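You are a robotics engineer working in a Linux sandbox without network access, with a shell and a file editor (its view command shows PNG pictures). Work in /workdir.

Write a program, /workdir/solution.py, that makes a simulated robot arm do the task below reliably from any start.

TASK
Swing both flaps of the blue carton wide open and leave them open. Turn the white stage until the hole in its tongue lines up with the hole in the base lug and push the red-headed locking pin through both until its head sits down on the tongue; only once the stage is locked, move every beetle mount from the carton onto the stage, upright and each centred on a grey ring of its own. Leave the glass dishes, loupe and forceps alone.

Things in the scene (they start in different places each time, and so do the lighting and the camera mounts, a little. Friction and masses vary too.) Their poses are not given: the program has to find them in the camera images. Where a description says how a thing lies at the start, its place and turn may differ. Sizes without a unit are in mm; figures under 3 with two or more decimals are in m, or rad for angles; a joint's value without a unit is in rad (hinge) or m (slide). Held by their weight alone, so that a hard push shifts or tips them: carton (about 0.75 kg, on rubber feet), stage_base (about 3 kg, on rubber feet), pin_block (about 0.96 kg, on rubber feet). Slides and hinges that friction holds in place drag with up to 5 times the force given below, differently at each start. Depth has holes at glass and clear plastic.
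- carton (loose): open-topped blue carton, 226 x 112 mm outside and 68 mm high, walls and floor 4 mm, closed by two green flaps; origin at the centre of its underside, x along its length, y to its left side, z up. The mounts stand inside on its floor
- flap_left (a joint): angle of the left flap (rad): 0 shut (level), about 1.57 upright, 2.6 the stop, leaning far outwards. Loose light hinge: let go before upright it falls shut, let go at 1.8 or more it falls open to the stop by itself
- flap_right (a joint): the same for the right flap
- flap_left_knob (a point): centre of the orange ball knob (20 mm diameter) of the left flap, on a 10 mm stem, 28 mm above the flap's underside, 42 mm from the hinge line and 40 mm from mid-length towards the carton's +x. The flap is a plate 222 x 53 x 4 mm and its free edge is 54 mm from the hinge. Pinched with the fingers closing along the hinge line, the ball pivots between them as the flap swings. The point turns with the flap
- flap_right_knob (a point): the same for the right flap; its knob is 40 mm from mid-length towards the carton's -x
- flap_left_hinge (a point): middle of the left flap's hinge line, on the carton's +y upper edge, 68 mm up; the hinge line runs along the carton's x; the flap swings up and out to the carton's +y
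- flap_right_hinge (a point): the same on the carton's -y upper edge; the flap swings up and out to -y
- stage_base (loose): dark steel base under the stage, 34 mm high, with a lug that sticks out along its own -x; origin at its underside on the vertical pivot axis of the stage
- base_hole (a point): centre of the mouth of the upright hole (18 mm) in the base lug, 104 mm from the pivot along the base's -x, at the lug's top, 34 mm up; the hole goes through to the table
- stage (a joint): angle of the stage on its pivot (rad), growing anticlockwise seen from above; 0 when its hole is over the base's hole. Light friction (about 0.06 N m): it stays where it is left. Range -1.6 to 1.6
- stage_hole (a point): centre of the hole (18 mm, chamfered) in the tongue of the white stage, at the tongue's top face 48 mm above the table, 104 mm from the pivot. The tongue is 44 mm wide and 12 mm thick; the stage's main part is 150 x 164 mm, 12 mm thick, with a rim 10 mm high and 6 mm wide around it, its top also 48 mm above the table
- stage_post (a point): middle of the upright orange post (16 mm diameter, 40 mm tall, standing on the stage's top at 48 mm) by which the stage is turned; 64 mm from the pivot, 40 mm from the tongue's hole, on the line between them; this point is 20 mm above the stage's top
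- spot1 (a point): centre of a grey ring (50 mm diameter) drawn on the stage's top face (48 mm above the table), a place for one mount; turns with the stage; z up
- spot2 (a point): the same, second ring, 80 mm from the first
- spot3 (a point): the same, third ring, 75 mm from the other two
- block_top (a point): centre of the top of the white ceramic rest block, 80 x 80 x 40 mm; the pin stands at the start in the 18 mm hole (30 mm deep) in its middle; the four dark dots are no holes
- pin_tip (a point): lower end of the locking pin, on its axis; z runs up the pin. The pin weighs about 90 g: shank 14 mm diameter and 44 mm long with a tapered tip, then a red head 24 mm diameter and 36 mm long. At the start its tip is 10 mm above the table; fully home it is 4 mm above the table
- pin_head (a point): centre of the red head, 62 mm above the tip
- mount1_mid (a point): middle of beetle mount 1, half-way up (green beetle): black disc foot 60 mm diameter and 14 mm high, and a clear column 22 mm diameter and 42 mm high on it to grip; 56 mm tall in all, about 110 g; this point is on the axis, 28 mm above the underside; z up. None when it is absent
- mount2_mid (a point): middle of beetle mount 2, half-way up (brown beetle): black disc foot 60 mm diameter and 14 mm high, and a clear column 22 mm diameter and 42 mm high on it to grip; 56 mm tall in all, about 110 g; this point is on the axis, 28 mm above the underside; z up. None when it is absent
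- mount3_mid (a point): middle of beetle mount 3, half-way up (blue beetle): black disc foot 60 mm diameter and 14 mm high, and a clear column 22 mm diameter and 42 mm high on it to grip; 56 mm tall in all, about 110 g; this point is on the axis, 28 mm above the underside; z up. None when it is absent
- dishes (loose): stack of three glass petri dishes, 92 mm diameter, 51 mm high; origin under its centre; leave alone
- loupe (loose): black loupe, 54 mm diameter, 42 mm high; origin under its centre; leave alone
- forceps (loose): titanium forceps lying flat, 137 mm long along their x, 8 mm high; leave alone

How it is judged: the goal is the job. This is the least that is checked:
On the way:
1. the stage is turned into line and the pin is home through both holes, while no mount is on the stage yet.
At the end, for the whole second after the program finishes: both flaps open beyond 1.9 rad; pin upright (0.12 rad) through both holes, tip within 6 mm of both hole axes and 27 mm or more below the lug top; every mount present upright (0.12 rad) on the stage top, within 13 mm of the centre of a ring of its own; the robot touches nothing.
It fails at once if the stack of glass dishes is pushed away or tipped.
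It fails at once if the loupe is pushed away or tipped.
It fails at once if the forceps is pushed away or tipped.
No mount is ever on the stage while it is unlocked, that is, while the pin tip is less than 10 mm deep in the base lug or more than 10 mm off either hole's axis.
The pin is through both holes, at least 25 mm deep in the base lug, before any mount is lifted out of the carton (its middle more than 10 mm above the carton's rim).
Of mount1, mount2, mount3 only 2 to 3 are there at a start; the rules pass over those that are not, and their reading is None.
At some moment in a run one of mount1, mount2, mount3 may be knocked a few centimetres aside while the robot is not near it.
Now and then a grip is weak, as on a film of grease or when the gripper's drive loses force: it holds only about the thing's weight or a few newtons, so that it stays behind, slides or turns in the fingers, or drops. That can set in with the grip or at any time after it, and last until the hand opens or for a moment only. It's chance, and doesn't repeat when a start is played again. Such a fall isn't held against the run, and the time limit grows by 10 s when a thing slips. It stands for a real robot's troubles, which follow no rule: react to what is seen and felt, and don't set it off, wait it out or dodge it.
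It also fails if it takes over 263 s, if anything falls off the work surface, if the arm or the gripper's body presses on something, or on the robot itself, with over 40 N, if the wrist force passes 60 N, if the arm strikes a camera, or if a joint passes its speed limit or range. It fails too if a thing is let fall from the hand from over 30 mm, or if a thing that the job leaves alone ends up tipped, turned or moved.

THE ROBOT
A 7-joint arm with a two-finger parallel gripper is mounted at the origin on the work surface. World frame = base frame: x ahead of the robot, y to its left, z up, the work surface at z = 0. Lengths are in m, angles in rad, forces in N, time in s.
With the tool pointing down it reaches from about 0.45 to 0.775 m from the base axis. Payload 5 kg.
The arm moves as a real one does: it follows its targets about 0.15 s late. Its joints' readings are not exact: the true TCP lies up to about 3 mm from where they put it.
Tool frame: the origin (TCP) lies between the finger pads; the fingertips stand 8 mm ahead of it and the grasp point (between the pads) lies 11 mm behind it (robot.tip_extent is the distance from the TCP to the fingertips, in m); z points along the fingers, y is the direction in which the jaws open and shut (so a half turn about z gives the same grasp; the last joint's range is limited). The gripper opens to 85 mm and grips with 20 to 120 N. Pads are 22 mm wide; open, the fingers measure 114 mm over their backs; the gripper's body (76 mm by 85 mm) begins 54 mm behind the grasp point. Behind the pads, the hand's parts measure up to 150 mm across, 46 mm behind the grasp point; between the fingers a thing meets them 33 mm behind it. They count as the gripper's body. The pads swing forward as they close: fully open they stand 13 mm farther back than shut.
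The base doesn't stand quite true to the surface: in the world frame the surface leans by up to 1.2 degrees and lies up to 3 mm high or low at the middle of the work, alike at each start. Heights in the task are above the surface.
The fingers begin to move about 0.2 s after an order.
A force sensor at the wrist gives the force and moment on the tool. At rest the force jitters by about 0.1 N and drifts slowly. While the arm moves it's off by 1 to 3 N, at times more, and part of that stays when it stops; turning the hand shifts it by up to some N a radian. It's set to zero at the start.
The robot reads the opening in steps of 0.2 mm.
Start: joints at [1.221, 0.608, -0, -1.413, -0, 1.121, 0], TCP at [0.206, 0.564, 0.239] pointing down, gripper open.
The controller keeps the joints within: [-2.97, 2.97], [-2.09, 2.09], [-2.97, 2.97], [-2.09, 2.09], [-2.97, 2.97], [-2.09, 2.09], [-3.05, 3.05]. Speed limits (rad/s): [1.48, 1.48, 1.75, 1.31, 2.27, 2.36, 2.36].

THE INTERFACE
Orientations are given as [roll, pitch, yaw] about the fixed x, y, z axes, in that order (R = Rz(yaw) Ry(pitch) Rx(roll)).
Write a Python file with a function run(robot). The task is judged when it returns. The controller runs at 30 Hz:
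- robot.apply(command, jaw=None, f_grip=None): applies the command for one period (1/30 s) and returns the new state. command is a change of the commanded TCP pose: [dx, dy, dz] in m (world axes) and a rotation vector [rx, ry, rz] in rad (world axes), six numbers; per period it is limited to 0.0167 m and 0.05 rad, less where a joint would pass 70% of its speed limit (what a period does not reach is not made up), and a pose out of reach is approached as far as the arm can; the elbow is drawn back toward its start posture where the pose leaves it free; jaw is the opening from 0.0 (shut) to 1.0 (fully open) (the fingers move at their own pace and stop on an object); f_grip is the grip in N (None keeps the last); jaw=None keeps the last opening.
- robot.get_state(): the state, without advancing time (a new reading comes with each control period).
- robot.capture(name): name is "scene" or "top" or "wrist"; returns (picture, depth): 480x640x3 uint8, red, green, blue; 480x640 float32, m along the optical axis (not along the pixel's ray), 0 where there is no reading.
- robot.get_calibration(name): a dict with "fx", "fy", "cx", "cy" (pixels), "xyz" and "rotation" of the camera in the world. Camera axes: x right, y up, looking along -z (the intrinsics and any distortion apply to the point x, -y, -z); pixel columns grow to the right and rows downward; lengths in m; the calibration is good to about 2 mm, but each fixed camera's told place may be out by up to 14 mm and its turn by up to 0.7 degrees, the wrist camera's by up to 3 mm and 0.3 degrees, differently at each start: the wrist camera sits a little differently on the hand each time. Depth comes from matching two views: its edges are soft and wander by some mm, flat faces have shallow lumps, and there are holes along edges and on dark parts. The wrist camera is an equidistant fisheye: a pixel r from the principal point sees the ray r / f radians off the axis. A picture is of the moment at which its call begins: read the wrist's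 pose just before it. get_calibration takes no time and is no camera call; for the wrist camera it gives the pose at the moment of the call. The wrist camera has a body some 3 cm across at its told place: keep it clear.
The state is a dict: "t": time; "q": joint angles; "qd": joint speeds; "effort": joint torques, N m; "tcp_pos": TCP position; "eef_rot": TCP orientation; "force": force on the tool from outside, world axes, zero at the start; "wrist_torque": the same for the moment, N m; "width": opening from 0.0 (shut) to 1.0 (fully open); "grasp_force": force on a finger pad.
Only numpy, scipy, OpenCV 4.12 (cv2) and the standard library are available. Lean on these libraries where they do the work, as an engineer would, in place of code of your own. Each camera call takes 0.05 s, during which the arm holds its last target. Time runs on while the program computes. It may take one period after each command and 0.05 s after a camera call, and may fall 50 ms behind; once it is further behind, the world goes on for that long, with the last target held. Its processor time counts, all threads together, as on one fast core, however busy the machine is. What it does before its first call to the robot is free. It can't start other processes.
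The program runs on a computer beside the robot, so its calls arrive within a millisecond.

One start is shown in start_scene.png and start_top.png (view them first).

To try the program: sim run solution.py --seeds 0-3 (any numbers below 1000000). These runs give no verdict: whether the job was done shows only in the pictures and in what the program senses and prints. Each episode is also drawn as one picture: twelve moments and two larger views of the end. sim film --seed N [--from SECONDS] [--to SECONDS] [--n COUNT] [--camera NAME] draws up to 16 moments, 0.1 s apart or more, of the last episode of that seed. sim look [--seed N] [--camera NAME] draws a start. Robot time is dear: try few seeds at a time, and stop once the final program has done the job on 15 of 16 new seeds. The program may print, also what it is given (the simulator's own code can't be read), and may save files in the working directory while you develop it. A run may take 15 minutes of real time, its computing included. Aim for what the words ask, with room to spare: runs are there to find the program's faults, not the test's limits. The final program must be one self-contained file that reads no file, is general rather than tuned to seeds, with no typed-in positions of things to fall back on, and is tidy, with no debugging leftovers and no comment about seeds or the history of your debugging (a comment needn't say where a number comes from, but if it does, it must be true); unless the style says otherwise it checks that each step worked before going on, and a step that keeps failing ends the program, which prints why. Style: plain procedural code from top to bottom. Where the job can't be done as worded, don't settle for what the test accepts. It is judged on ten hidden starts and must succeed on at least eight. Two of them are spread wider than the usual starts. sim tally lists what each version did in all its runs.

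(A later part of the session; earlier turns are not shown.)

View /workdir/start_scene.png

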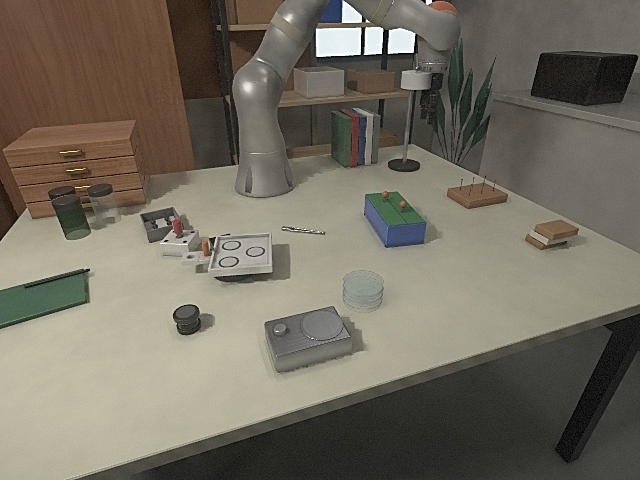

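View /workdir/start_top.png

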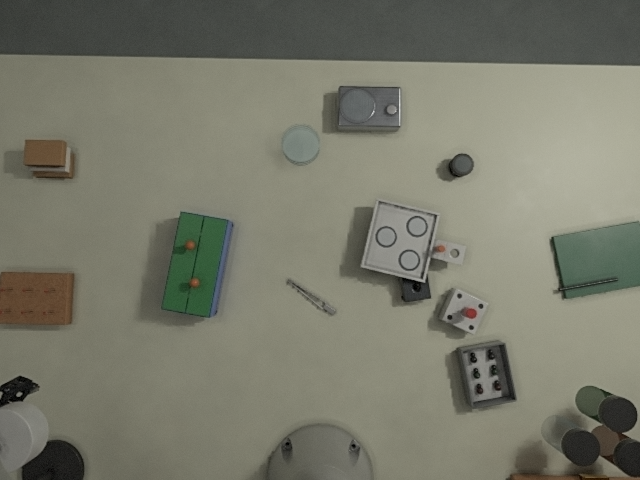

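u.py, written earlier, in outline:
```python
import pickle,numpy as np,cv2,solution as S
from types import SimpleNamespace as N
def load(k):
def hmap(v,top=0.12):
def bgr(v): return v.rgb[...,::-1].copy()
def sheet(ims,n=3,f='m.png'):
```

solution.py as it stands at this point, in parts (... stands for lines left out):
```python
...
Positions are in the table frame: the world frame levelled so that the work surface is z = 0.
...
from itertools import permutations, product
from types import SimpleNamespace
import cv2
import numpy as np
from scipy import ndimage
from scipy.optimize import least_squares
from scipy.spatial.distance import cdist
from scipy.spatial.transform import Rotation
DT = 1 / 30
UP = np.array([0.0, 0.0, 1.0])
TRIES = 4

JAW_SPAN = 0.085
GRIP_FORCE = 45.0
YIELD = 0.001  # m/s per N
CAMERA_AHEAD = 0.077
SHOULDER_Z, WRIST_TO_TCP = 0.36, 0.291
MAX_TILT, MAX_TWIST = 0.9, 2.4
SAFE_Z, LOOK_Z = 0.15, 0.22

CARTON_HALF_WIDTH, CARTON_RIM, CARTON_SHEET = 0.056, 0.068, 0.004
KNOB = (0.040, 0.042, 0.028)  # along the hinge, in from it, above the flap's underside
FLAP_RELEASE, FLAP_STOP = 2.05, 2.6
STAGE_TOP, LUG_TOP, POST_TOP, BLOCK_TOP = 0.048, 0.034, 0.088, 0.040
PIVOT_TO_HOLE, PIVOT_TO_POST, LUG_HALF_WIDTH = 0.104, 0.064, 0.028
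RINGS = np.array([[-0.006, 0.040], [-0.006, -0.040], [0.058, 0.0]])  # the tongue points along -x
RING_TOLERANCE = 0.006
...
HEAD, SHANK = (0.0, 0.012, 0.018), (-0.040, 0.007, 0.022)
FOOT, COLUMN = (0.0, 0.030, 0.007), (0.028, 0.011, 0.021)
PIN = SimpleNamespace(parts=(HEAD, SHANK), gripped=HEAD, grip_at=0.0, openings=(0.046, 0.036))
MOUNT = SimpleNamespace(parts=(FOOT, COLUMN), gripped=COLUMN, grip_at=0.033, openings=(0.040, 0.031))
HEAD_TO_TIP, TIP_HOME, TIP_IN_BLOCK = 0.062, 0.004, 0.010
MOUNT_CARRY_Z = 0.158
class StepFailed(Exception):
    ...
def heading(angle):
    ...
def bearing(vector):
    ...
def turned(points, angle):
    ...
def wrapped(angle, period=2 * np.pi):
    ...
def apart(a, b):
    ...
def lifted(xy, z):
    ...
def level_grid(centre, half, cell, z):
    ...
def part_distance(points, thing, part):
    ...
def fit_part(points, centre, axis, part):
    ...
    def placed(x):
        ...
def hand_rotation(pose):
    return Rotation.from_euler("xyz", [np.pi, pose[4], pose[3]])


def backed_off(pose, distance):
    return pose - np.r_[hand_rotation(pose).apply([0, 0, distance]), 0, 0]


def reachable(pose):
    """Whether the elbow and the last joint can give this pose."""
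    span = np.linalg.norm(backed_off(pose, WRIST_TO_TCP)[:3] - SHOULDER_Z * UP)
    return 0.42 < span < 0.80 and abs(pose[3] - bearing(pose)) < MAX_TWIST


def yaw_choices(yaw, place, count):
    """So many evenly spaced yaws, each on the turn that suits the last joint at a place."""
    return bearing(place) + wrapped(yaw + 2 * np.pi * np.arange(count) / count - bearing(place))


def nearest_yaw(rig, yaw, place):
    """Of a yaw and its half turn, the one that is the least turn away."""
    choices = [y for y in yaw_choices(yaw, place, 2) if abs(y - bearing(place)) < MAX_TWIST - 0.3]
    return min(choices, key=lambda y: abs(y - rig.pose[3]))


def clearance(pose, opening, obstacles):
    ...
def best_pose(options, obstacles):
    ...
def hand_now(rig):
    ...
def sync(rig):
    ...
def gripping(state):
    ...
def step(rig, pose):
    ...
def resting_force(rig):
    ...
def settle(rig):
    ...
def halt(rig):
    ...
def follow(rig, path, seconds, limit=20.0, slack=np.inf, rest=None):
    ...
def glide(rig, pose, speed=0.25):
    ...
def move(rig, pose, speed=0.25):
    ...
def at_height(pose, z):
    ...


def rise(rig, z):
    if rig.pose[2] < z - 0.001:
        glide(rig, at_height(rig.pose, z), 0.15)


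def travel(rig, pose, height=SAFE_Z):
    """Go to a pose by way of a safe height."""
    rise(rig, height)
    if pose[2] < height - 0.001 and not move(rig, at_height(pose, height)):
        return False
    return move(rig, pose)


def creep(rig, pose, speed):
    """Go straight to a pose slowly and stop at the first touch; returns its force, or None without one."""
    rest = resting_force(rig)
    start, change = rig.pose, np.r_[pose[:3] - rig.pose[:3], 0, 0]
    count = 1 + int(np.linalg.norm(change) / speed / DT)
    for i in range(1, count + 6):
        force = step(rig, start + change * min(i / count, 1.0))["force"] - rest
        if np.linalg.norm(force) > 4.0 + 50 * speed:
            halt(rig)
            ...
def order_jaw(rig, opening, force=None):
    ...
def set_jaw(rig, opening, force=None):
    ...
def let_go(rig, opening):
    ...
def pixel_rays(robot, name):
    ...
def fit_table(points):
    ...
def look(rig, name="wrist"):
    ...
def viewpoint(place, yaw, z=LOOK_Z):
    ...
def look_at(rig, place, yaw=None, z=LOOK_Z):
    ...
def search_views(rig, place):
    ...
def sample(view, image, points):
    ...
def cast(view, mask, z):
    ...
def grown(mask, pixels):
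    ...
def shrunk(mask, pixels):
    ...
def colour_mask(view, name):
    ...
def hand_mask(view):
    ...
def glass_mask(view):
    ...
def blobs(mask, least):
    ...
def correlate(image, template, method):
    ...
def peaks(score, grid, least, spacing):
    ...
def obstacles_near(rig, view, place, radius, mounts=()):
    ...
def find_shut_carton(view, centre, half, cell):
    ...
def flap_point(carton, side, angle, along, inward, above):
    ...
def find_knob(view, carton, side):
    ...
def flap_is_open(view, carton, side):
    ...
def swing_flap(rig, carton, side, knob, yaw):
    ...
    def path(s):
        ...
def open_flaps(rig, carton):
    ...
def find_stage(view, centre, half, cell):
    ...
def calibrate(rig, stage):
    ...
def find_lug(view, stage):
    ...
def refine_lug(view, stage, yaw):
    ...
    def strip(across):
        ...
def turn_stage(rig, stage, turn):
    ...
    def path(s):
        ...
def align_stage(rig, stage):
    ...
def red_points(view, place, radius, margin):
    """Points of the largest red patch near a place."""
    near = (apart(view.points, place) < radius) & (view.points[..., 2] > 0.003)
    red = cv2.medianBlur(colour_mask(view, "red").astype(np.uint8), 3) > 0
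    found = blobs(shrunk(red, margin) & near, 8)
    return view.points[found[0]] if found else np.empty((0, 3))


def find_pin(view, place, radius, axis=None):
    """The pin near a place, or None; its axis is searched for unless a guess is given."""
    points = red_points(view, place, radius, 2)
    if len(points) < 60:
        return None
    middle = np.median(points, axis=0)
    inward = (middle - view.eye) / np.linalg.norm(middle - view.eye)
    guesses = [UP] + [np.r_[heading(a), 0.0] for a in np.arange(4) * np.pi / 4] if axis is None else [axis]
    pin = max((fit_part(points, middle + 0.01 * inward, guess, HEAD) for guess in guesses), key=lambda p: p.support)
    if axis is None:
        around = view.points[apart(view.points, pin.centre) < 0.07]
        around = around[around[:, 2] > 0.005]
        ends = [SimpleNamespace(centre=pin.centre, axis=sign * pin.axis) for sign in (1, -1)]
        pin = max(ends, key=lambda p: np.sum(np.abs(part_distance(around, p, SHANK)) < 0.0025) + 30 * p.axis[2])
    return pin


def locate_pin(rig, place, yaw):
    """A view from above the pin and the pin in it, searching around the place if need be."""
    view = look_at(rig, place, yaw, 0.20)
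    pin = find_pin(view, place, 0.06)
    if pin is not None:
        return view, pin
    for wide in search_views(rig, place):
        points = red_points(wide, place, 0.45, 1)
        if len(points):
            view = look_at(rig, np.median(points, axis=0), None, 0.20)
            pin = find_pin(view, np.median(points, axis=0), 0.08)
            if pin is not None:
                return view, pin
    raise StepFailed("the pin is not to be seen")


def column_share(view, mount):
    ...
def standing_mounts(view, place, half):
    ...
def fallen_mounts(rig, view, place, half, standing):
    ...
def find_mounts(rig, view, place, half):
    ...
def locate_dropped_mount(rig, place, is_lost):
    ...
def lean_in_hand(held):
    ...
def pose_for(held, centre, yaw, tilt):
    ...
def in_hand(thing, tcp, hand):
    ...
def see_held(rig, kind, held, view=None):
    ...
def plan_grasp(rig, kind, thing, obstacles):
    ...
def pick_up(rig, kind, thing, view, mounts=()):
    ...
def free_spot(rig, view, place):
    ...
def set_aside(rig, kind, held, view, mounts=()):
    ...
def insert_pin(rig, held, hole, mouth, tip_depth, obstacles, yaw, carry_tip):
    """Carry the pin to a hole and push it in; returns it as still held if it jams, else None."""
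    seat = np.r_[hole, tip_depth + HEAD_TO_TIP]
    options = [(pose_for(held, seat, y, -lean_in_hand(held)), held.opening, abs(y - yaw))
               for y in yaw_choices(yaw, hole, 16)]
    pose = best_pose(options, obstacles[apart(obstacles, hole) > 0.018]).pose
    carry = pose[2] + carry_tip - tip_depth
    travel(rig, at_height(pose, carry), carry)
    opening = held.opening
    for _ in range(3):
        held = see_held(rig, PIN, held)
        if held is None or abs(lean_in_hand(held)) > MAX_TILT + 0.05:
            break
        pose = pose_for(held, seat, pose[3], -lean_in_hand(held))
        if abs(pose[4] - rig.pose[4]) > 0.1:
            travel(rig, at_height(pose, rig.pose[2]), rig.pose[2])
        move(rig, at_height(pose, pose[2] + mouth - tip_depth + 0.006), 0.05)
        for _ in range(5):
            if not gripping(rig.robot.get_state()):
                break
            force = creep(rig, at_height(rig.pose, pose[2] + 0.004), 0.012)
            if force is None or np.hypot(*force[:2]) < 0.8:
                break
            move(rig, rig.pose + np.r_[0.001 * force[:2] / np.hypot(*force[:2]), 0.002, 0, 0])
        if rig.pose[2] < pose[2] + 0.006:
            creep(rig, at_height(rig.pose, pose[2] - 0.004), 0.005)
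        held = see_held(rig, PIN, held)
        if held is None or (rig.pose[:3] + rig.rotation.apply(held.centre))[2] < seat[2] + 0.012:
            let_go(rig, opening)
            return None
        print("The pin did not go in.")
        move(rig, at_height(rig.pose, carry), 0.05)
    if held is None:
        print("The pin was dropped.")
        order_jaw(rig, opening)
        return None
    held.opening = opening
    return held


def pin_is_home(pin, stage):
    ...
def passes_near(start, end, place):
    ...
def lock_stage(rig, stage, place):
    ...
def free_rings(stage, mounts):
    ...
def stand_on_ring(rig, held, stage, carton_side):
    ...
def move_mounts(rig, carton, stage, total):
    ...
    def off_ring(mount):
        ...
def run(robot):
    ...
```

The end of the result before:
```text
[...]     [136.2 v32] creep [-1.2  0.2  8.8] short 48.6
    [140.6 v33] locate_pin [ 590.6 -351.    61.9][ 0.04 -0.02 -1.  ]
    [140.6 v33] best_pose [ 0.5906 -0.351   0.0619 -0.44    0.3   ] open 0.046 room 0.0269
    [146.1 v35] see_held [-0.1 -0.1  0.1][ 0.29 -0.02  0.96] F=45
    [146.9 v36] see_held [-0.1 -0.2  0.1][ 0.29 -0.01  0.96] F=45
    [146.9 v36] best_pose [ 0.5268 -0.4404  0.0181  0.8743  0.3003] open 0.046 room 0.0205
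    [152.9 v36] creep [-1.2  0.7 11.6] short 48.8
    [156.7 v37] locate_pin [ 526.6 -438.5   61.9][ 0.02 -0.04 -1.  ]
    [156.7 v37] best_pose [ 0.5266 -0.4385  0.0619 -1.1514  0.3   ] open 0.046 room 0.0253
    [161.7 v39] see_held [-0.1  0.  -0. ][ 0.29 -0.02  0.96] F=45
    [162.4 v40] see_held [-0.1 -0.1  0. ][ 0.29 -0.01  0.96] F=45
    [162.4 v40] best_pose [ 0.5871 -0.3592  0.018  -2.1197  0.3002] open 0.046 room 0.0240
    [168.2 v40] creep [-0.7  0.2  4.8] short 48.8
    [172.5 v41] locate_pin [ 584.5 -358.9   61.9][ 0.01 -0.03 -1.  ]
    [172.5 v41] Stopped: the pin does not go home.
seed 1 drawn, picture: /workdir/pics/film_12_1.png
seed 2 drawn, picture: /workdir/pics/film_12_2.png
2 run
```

```bash
cd /workdir; python3 -c "
from u import *
l,v=load('650d')
for r in l[::8]:
  if 109<r[0]<123: print(r[0].round(1),r[1:4],r[9:16].round(2),(r[16:]*1000).round(1))
"
```

```text
109.1 [ 0.3884 -0.4895  0.0539] [-1.74  1.43  1.21 -1.32  2.4  -1.09 -1.39] [ 0.   0.  -0.3]
109.3 [ 0.3885 -0.4895  0.0537] [-1.74  1.43  1.21 -1.32  2.4  -1.09 -1.39] [0. 0. 0.]
109.6 [ 0.3884 -0.4895  0.0536] [-1.74  1.43  1.21 -1.32  2.39 -1.09 -1.39] [0. 0. 0.]
109.9 [ 0.3875 -0.4901  0.0554] [-1.75  1.43  1.22 -1.32  2.4  -1.1  -1.39] [-1.8 -1.4  3.6]
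110.1 [ 0.376  -0.4996  0.0786] [-1.77  1.4   1.24 -1.31  2.41 -1.14 -1.4 ] [-0.2 -0.2  0.5]
110.4 [ 0.3715 -0.503   0.1003] [-1.78  1.37  1.25 -1.31  2.43 -1.17 -1.4 ] [-0.1 -0.1  6.2]
110.7 [ 0.371  -0.5037  0.1364] [-1.79  1.32  1.28 -1.31  2.46 -1.21 -1.38] [-0.  0.  0.]
110.9 [ 0.3704 -0.5034  0.1411] [-1.78  1.32  1.29 -1.3   2.46 -1.23 -1.4 ] [-0.2  0.1  0.2]
111.2 [ 0.3688 -0.5028  0.1428] [-1.75  1.32  1.29 -1.26  2.46 -1.29 -1.46] [-0.3  0.1  0.3]
111.5 [ 0.3663 -0.5018  0.1456] [-1.71  1.31  1.28 -1.21  2.44 -1.37 -1.57] [-0.4  0.2  0.5]
111.7 [ 0.3628 -0.5004  0.1493] [-1.65  1.3   1.27 -1.15  2.41 -1.47 -1.72] [-0.5  0.2  0.6]
112.0 [ 0.3585 -0.4987  0.1538] [-1.6   1.28  1.25 -1.12  2.37 -1.54 -1.9 ] [-0.6  0.2  0.6]
112.3 [ 0.3538 -0.4967  0.1591] [-1.55  1.26  1.23 -1.11  2.32 -1.59 -2.11] [-0.6  0.3  0.7]
112.5 [ 0.3487 -0.4947  0.1646] [-1.53  1.22  1.22 -1.15  2.27 -1.6  -2.32] [-0.6  0.3  0.7]
112.8 [ 0.3436 -0.4928  0.1702] [-1.54  1.17  1.21 -1.22  2.23 -1.57 -2.53] [-0.6  0.2  0.7]
113.1 [ 0.3387 -0.4909  0.1755] [-1.56  1.12  1.2  -1.3   2.19 -1.52 -2.74] [-0.6  0.2  0.6]
113.3 [ 0.3342 -0.4891  0.1803] [-1.6   1.1   1.23 -1.38  2.15 -1.47 -2.93] [-0.5  0.2  0.5]
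113.6 [ 0.3311 -0.4863  0.1833] [-1.67  1.2   1.42 -1.44  1.98 -1.54 -3.04] [-0.4  0.1  0.4]
113.9 [ 0.3327 -0.4826  0.1857] [-1.68  1.46  1.74 -1.47  1.69 -1.79 -3.05] [-0.2  0.1  0.3]
114.1 [ 0.3323 -0.4665  0.1873] [-1.67  1.57  1.87 -1.53  1.58 -1.89 -3.05] [-0.1  0.   0.1]
114.4 [ 0.3323 -0.4571  0.1883] [-1.68  1.57  1.88 -1.57  1.57 -1.89 -3.05] [0. 0. 0.]
114.7 [ 0.3323 -0.4562  0.1884] [-1.68  1.57  1.88 -1.57  1.58 -1.89 -3.05] [-0.5 -2.1  0.1]
114.9 [ 0.3311 -0.4441  0.1901] [-1.69  1.59  1.9  -1.62  1.57 -1.89 -3.05] [-0.2 -0.7  0. ]
115.2 [ 0.3304 -0.4377  0.1911] [-1.69  1.58  1.89 -1.65  1.58 -1.88 -3.05] [0. 0. 0.]
115.5 [ 0.3305 -0.4364  0.1912] [-1.69  1.59  1.91 -1.64  1.57 -1.89 -3.05] [-0.5 -4.3 -0.1]
115.7 [ 0.3306 -0.4366  0.1915] [-1.69  1.59  1.91 -1.64  1.57 -1.9  -3.05] [-0.2 -2.  -0. ]
116.2 [ 0.3306 -0.4374  0.1916] [-1.69  1.58  1.9  -1.64  1.58 -1.88 -3.05] [0. 0. 0.]
116.4 [ 0.3315 -0.4362  0.1906] [-1.7   1.6   1.92 -1.65  1.57 -1.89 -3.05] [ 0.4 -0.7 -0.7]
116.7 [ 0.3349 -0.4411  0.1845] [-1.76  1.63  1.92 -1.7   1.56 -1.79 -3.05] [ 0.7 -1.2 -1.3]
117.0 [ 0.3414 -0.4494  0.1739] [-1.89  1.63  1.86 -1.8   1.56 -1.55 -3.05] [ 0.9 -1.4 -1.6]
117.2 [ 0.3494 -0.459   0.1615] [-2.03  1.61  1.74 -1.9   1.55 -1.21 -3.05] [ 0.8 -1.3 -1.5]
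117.5 [ 0.3555 -0.4687  0.1505] [-2.14  1.58  1.6  -1.97  1.52 -0.87 -3.05] [ 0.5 -0.9 -1. ]
117.8 [ 0.3594 -0.4752  0.1433] [-2.2   1.61  1.52 -2.    1.46 -0.68 -3.05] [ 0.1 -0.2 -0.2]
118.0 [ 0.3606 -0.4768  0.1415] [-2.21  1.6   1.49 -2.    1.44 -0.6  -3.04] [0. 0. 0.]
118.3 [ 0.3609 -0.4782  0.1408] [-2.21  1.53  1.44 -1.99  1.49 -0.53 -3.04] [0. 0. 0.]
118.6 [ 0.3602 -0.4806  0.1407] [-2.19  1.45  1.37 -1.99  1.55 -0.43 -3.05] [0. 0. 0.]
118.8 [ 0.3598 -0.4819  0.1406] [-2.19  1.43  1.36 -1.99  1.56 -0.41 -3.05] [0. 0. 0.]
119.1 [ 0.3595 -0.4829  0.1407] [-2.18  1.41  1.34 -1.99  1.57 -0.39 -3.05] [-0. -0.  0.]
119.4 [ 0.3595 -0.4819  0.1416] [-2.18  1.42  1.36 -1.98  1.57 -0.43 -3.05] [-0.5 -0.1  0.7]
119.6 [ 0.3599 -0.4767  0.1465] [-2.15  1.47  1.48 -1.96  1.57 -0.67 -3.05] [-0.8 -0.1  1.3]
119.9 [ 0.3584 -0.4696  0.1558] [-2.06  1.54  1.64 -1.9   1.57 -1.03 -3.05] [-1.  -0.1  1.5]
120.2 [ 0.3544 -0.4615  0.1673] [-1.92  1.57  1.77 -1.81  1.57 -1.38 -3.05] [-0.9 -0.1  1.4]
120.4 [ 0.3497 -0.4525  0.1781] [-1.79  1.56  1.83 -1.71  1.57 -1.64 -3.05] [-0.6 -0.1  1. ]
120.7 [ 0.3461 -0.4452  0.1856] [-1.7   1.55  1.85 -1.65  1.57 -1.79 -3.05] [-0.2 -0.   0.3]
121.0 [ 0.3447 -0.4427  0.1882] [-1.67  1.55  1.85 -1.63  1.57 -1.84 -3.05] [0. 0. 0.]
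121.2 [ 0.3434 -0.4393  0.1887] [-1.67  1.57  1.88 -1.62  1.57 -1.87 -3.05] [-2.3 -5.7  0.3]
121.5 [ 0.3337 -0.4396  0.1905] [-1.69  1.57  1.88 -1.64  1.57 -1.87 -3.05] [0. 0. 0.]
121.8 [ 0.3319 -0.4398  0.1908] [-1.69  1.57  1.88 -1.65  1.57 -1.87 -3.05] [0. 0. 0.]
122.0 [ 0.3323 -0.4368  0.1911] [-1.69  1.59  1.91 -1.64  1.57 -1.9  -3.05] [-0.6 -5.7 -0. ]
122.3 [ 0.3324 -0.4379  0.1915] [-1.69  1.59  1.9  -1.64  1.57 -1.89 -3.05] [0. 0. 0.]
122.7 [ 0.3326 -0.4367  0.1915] [-1.69  1.59  1.91 -1.64  1.57 -1.89 -3.05] [ 0.2 -0.1 -0.2]
123.0 [ 0.3342 -0.4368  0.1898] [-1.7   1.6   1.91 -1.65  1.57 -1.87 -3.02] [ 0.4 -0.3 -0.5]
```

```bash
cd /workdir; cat > rep.py <<'E'
s=open('solution.py').read()
def rep(a,b):
    global s
    assert s.count(a)==1,(s.count(a),a)
    s=s.replace(a,b); open('solution.py','w').write(s)
def between(a,b,new):
    global s
    i=s.index(a); j=s.index(b,i); s=s[:i]+new+s[j:]; open('solution.py','w').write(s)
E
python3 - <<'E'
from rep import *
between('def reachable','def yaw_choices','''def reachable(pose):
    """Whether the arm, elbow up, gives this pose well inside its joint ranges and with the wrist bent."""
    wrist = backed_off(pose, WRIST_TO_TCP)[:3] - SHOULDER_Z * UP
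    span = np.linalg.norm(wrist)
    if not 0.42 < span < 0.80:
        return False
    pitch = np.arccos(wrist[2] / span) + np.arccos((span ** 2 + FOREARM ** 2 - UPPER_ARM ** 2) / (2 * span * FOREARM))
    forearm = Rotation.from_euler("ZY", [bearing(wrist), pitch])
    roll, bend, twist = (forearm.inv() * hand_rotation(pose) * Rotation.from_euler("z", np.pi)).as_euler("ZYZ")
    return abs(roll) < 1.4 and 0.4 < bend < 1.95 and abs(twist) < 2.7 and abs(pose[3] - bearing(pose)) < MAX_TWIST


''')
rep("SHOULDER_Z, WRIST_TO_TCP = 0.36, 0.291","SHOULDER_Z, UPPER_ARM, FOREARM, WRIST_TO_TCP = 0.36, 0.42, 0.40, 0.291")
between('def travel','def creep','''def travel(rig, pose, height=SAFE_Z):
    """Go to a pose by way of a safe height, with the hand upright on the way."""
    rise(rig, height)
    above = at_height(pose, max(height, pose[2]))
    if abs(rig.pose[4]) > 0.25:
        move(rig, np.r_[rig.pose[:4], 0.0])
    if abs(pose[4]) > 0.25:
        move(rig, np.r_[above[:4], 0.0])
    return move(rig, above) and (pose[2] > height - 0.001 or move(rig, pose))


''')
rep('''        if abs(pose[4] - rig.pose[4]) > 0.1:
            travel(rig, at_height(pose, rig.pose[2]), rig.pose[2])
''','''        if abs(pose[4] - rig.pose[4]) > 0.1:
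            move(rig, at_height(pose, carry + 0.02))
''')
between('''    if axis is None:
        around''','def locate_pin','''    if axis is None:
        ends = [SimpleNamespace(centre=pin.centre, axis=sign * pin.axis) for sign in (1, -1)]
        pin = max(ends, key=lambda p: p.axis[2] if abs(p.axis[2]) > 0.7 else shank_share(view, p))
    return pin


''')
rep('def find_pin','''def shank_share(view, pin):
    """How much of the pin's shank is seen where it should be."""
    spots = (pin.centre + np.outer(np.linspace(-0.052, -0.028, 13), pin.axis))[None]
    nearer = np.linalg.norm(spots - view.eye, axis=2) - np.linalg.norm(sample(view, view.points, spots) - view.eye, axis=2)
    return np.mean(np.where(np.isnan(nearer), 0.5, (nearer > -0.002) & (nearer < 0.016)))


def find_pin''')
E
sim run dev.py --seeds 1-2
```

```text
seed 1: ran (92.0 s, 1.33 s of it while the program computed)
  peaks (forces smoothed over 0.04 s; joint_speed as a share of its limit): {'wrist_N': 12.44, 'joint_speed': 0.7}
  printed:
    key 650d
    [27.6 v5] Both flaps are open; the carton holds 2 mounts.
    [30.4 v7] refine_lug -0.072->-0.092 stage 0.765 [ 0.5969 -0.0477]
    [37.5 v8] refine_lug -0.092->-0.092 stage -0.094 [ 0.5972 -0.0477]
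    [39.1 v9] locate_pin [ 468.9 -248.3   72.1][0.04 0.   1.  ]
    [39.1 v9] best_pose [ 0.4689 -0.2483  0.0721 -0.0938  0.    ] open 0.046 room 0.0236
    [43.4 v11] see_held [-0.   0.3  0. ][ 0. -0. -1.] F=45
    [44.1 v12] see_held [0.  0.2 0.1][-0.01 -0.02 -1.  ] F=45
    [44.1 v12] best_pose [ 0.4936 -0.0378  0.0661 -0.0936 -0.    ] open 0.046 room 0.0111
    [45.9 v13] see_held [ 0.2  0.2 -0.4][-0.01 -0.01 -1.  ] F=45
    [49.1 v13] creep [-0.9 -3.7  2.7] short 18.3
    [52.6 v13] creep [-1.1  0.   7.7] short 4.0
    [52.6 v14] see_held [ 0.1 -0.1 -0.5][-0.02  0.02 -1.  ] F=46
    [55.1 v15] locate_pin [493.  -36.3  66.1][-0.01  0.01  1.  ]
    [56.3 v16] The stage is locked.
    [57.0 v17] find_mounts []
    [58.5 v18] find_mounts ['[581.1 231.7  11. ][0. 0. 1.]', '[523.1 222.7  11. ][0. 0. 1.]']
    [58.5 v18] best_pose [0.5811 0.2317 0.044  0.8881 0.    ] open 0.04 room 0.0094
    [63.0 v20] see_held [ 0.5 -0.  35.3][-0.01  0.   -1.  ] F=44
    [63.7 v21] see_held [ 0.5 -0.  35.1][-0.01  0.   -1.  ] F=44
    [66.1 v22] see_held [ 0.  -0.  33.7][-0.  0. -1.] F=44
    [67.6 v23] see_held [-0.3 -0.  33.4][ 0.01  0.   -1.  ] F=44
    [70.3 v23] creep [-2.4 -0.4  9.8] short 5.3
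    [72.4 v24] find_mounts ['[588.3 -86.2  55. ][0. 0. 1.]']
    [73.9 v25] find_mounts ['[523.1 223.7  11. ][0. 0. 1.]']
    [74.0 v25] best_pose [0.5231 0.2237 0.044  0.104  0.    ] open 0.04 room 0.0049
    [80.5 v27] see_held [ 0.1 -0.  36.7][-0.  0. -1.] F=44
    [81.2 v28] see_held [ 0.4 -0.  36.6][-0.01  0.   -1.  ] F=44
    [83.5 v29] see_held [-0.  -0.  33.3][ 0.  0. -1.] F=44
    [85.7 v30] see_held [-0.1 -0.  33.2][ 0.  0. -1.] F=44
    [88.3 v30] creep [-0.6 -1.   7. ] short 5.4
    [90.6 v31] find_mounts ['[654.3 -54.2  55. ][0. 0. 1.]', '[588.3 -86.2  55. ][0. 0. 1.]']
    [90.6 v31] move_mounts rings [[594.7, -7.2], [587.2, -87.2], [655.2, -53.2]]
    [90.6 v31] Every mount stands on a ring.
seed 2: ran (108.15 s, 1.17 s of it while the program computed)
  peaks (forces smoothed over 0.04 s; joint_speed as a share of its limit): {'wrist_N': 9.87, 'joint_speed': 0.7}
  printed:
    key 2fe9
    [28.0 v5] Both flaps are open; the carton holds 3 mounts.
    [31.3 v7] refine_lug -0.326->-0.346 stage 0.297 [ 0.6424 -0.0676]
    [37.8 v8] refine_lug -0.346->-0.346 stage -0.351 [ 0.6424 -0.0676]
    [39.2 v9] locate_pin [ 487.6 -226.2   72.4][-0.02  0.    1.  ]
    [39.2 v9] best_pose [ 0.4876 -0.2262  0.0724 -0.3509  0.    ] open 0.046 room 0.0231
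    [43.5 v11] see_held [-0.  -0.1  0.2][ 0. -0. -1.] F=45
    [44.3 v12] see_held [ 0.  -0.4  0.2][-0.    0.01 -1.  ] F=45
    [44.3 v12] best_pose [ 0.5446 -0.0322  0.0662 -0.3508 -0.    ] open 0.046 room 0.0117
    [46.0 v13] see_held [ 0.1 -0.3 -0.4][-0.01  0.01 -1.  ] F=45
    [49.0 v13] creep [-1.5 -2.   4.6] short 21.5
    [52.7 v13] creep [-0.9 -0.2  5.1] short 4.4
    [52.7 v14] see_held [-0.  -0.1 -0.3][-0.   -0.01 -1.  ] F=47
    [55.1 v15] locate_pin [544.3 -31.2  66.3][0.02 0.03 1.  ]
    [56.3 v16] The stage is locked.
    [57.0 v17] find_mounts []
    [59.3 v18] find_mounts ['[416.5 346.   11. ][0. 0. 1.]', '[481.5 368.   11. ][0. 0. 1.]', '[540.5 382.   11. ][0. 0. 1.]']
    [59.3 v18] best_pose [ 0.4165  0.346   0.044  -0.3508  0.    ] open 0.04 room 0.0069
    [63.3 v20] see_held [ 0.1 -0.  37.2][-0.  0. -1.] F=44
    [64.0 v21] see_held [ 0.1 -0.  37. ][-0.  0. -1.] F=44
    [66.8 v22] see_held [-0.  -0.  33.5][ 0.  0. -1.] F=44
    [69.2 v23] see_held [-0.2 -0.  33.5][ 0.01  0.   -1.  ] F=44
    [71.8 v23] creep [-1.7  0.2  7.4] short 5.5
    [74.1 v24] find_mounts ['[696.7 -88.   55. ][0. 0. 1.]']
    [76.4 v25] find_mounts ['[481.5 368.   11. ][0. 0. 1.]', '[540.5 383.   11. ][0. 0. 1.]']
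    [76.4 v25] best_pose [ 0.4815  0.368   0.044  -0.9399  0.    ] open 0.04 room 0.0086
    [80.5 v27] see_held [-0.1 -0.  36.3][ 0.  0. -1.] F=44
    [81.2 v28] see_held [-0.1 -0.  33.6][ 0.  0. -1.] F=44
    [84.0 v29] see_held [-0.  -0.  33.6][ 0.  0. -1.] F=44
    [85.9 v30] see_held [ 0.1 -0.  33.9][-0.  0. -1.] F=44
    [88.5 v30] creep [-1.9 -0.2  7.3] short 5.3
    [90.7 v31] find_mounts ['[695.7 -88.   55. ][0. 0. 1.]', '[ 623.7 -103.    55. ][0. 0. 1.]']
    [93.0 v32] find_mounts ['[539.5 383.   11. ][0. 0. 1.]']
    [93.0 v32] best_pose [ 0.5395  0.383   0.044  -1.333   0.    ] open 0.04 room 0.0084
    [97.0 v34] see_held [-0.1 -0.  35.7][ 0.  0. -1.] F=44
    [97.7 v35] see_held [-0.1 -0.  35.6][ 0.  0. -1.] F=44
    [100.6 v36] see_held [-0.2 -0.  33.5][ 0.01  0.   -1.  ] F=44
    [102.1 v37] see_held [-0.4 -0.  33.6][ 0.01  0.   -1.  ] F=44
    [104.7 v37] creep [-1.2  0.   4.8] short 5.5
    [106.8 v38] find_mounts ['[695.7 -88.   55. ][0. 0. 1.]', '[ 622.7 -103.    55. ][0. 0. 1.]', '[650.7 -29.   55. ][0. 0. 1.]']
    [106.8 v38] move_mounts rings [[650.4, -28.1], [622.9, -103.1], [696.9, -87.6]]
    [106.8 v38] Every mount stands on a ring.
seed 1 drawn, picture: /workdir/pics/film_14_1.png
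seed 2 drawn, picture: /workdir/pics/film_14_2.png
2 run
```

View /workdir/pics/film_14_2.png

```bash
cd /workdir; python3 -c "
from u import *
l,v=load('650d'); sheet([bgr(v[i]) for i in (26,27,29)]+[hmap(v[i],.12) for i in (26,27,29)]); plot(l,38,92)
for i in (27,29): print(v[i].normal,v[i].height,v[i].tcp)
print([round(x.height*1000+(-x.normal[:2]@x.eye[:2])*1000,1) for x in v])"
```

View /workdir/m.png

View /workdir/m2.png

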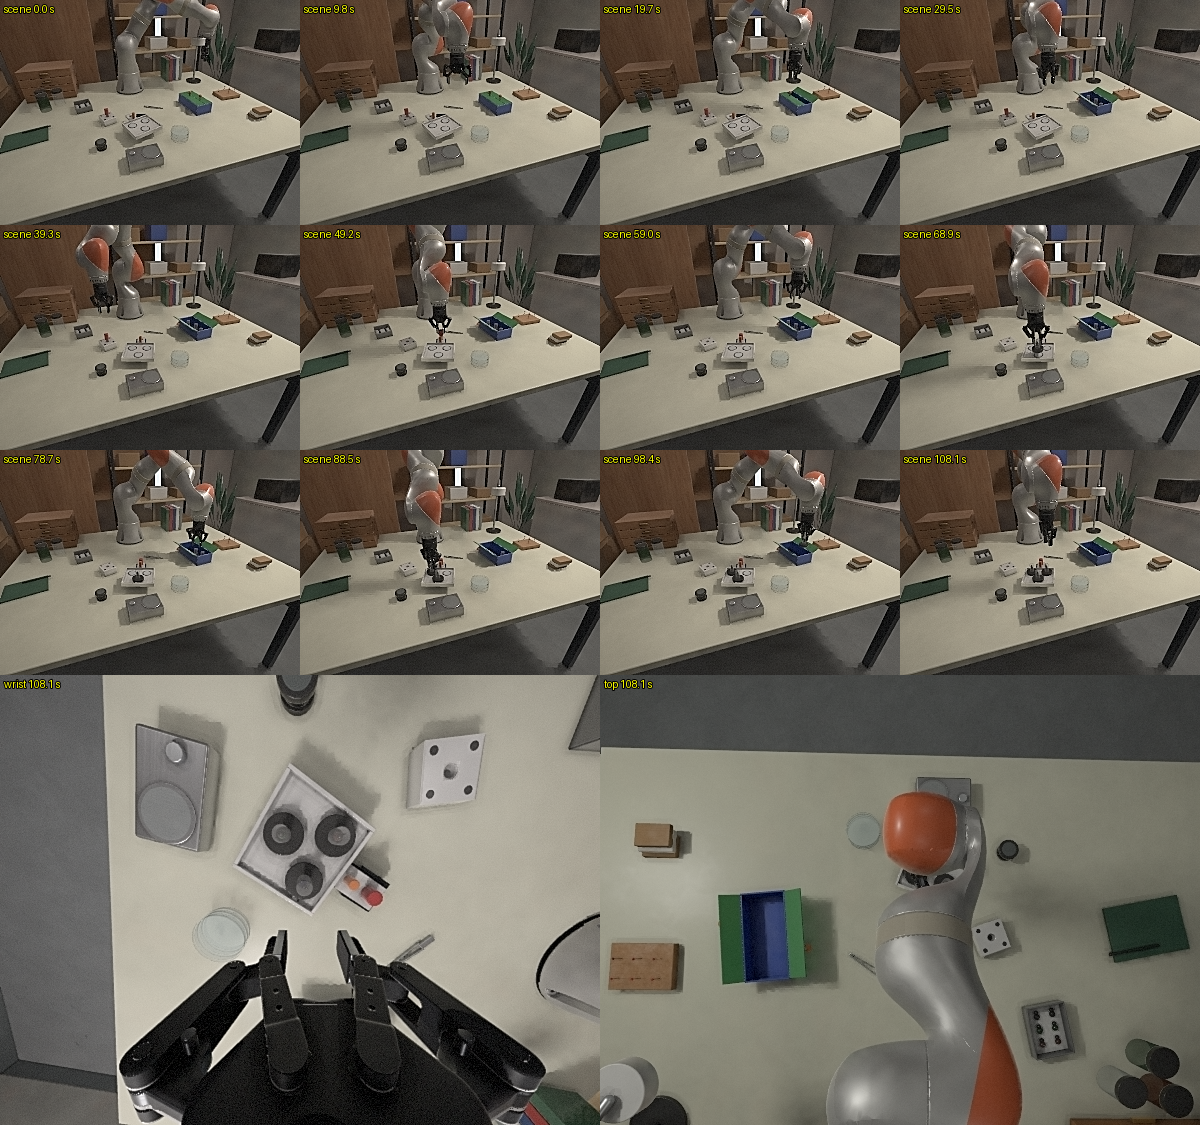

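```text
[0.0051 0.0186 0.9998] 0.010156670463081559 [0.5233 0.2237 0.044 ]
[ 0.0024 -0.0007  1.    ] 0.001306748257307719 [ 0.5506 -0.0556  0.1581]
[np.float64(-10.0), np.float64(0.1), np.float64(-1.7), np.float64(-0.6), np.float64(-0.6), np.float64(-0.6), np.float64(-0.1), np.float64(-0.2), np.float64(-0.2), np.float64(0.4), np.float64(0.2), np.float64(0.2), np.float64(0.2), np.float64(-0.3), np.float64(-0.4), np.float64(-0.2), np.float64(-0.2), np.float64(-0.2), np.float64(-0.9), np.float64(-0.8), np.float64(0.5), np.float64(0.4), np.float64(-0.1), np.float64(-0.1), np.float64(-0.0), np.float64(-0.7), np.float64(2.2), np.float64(2.7), np.float64(2.6), np.float64(-0.2), np.float64(-0.2), np.float64(-0.1)]
```

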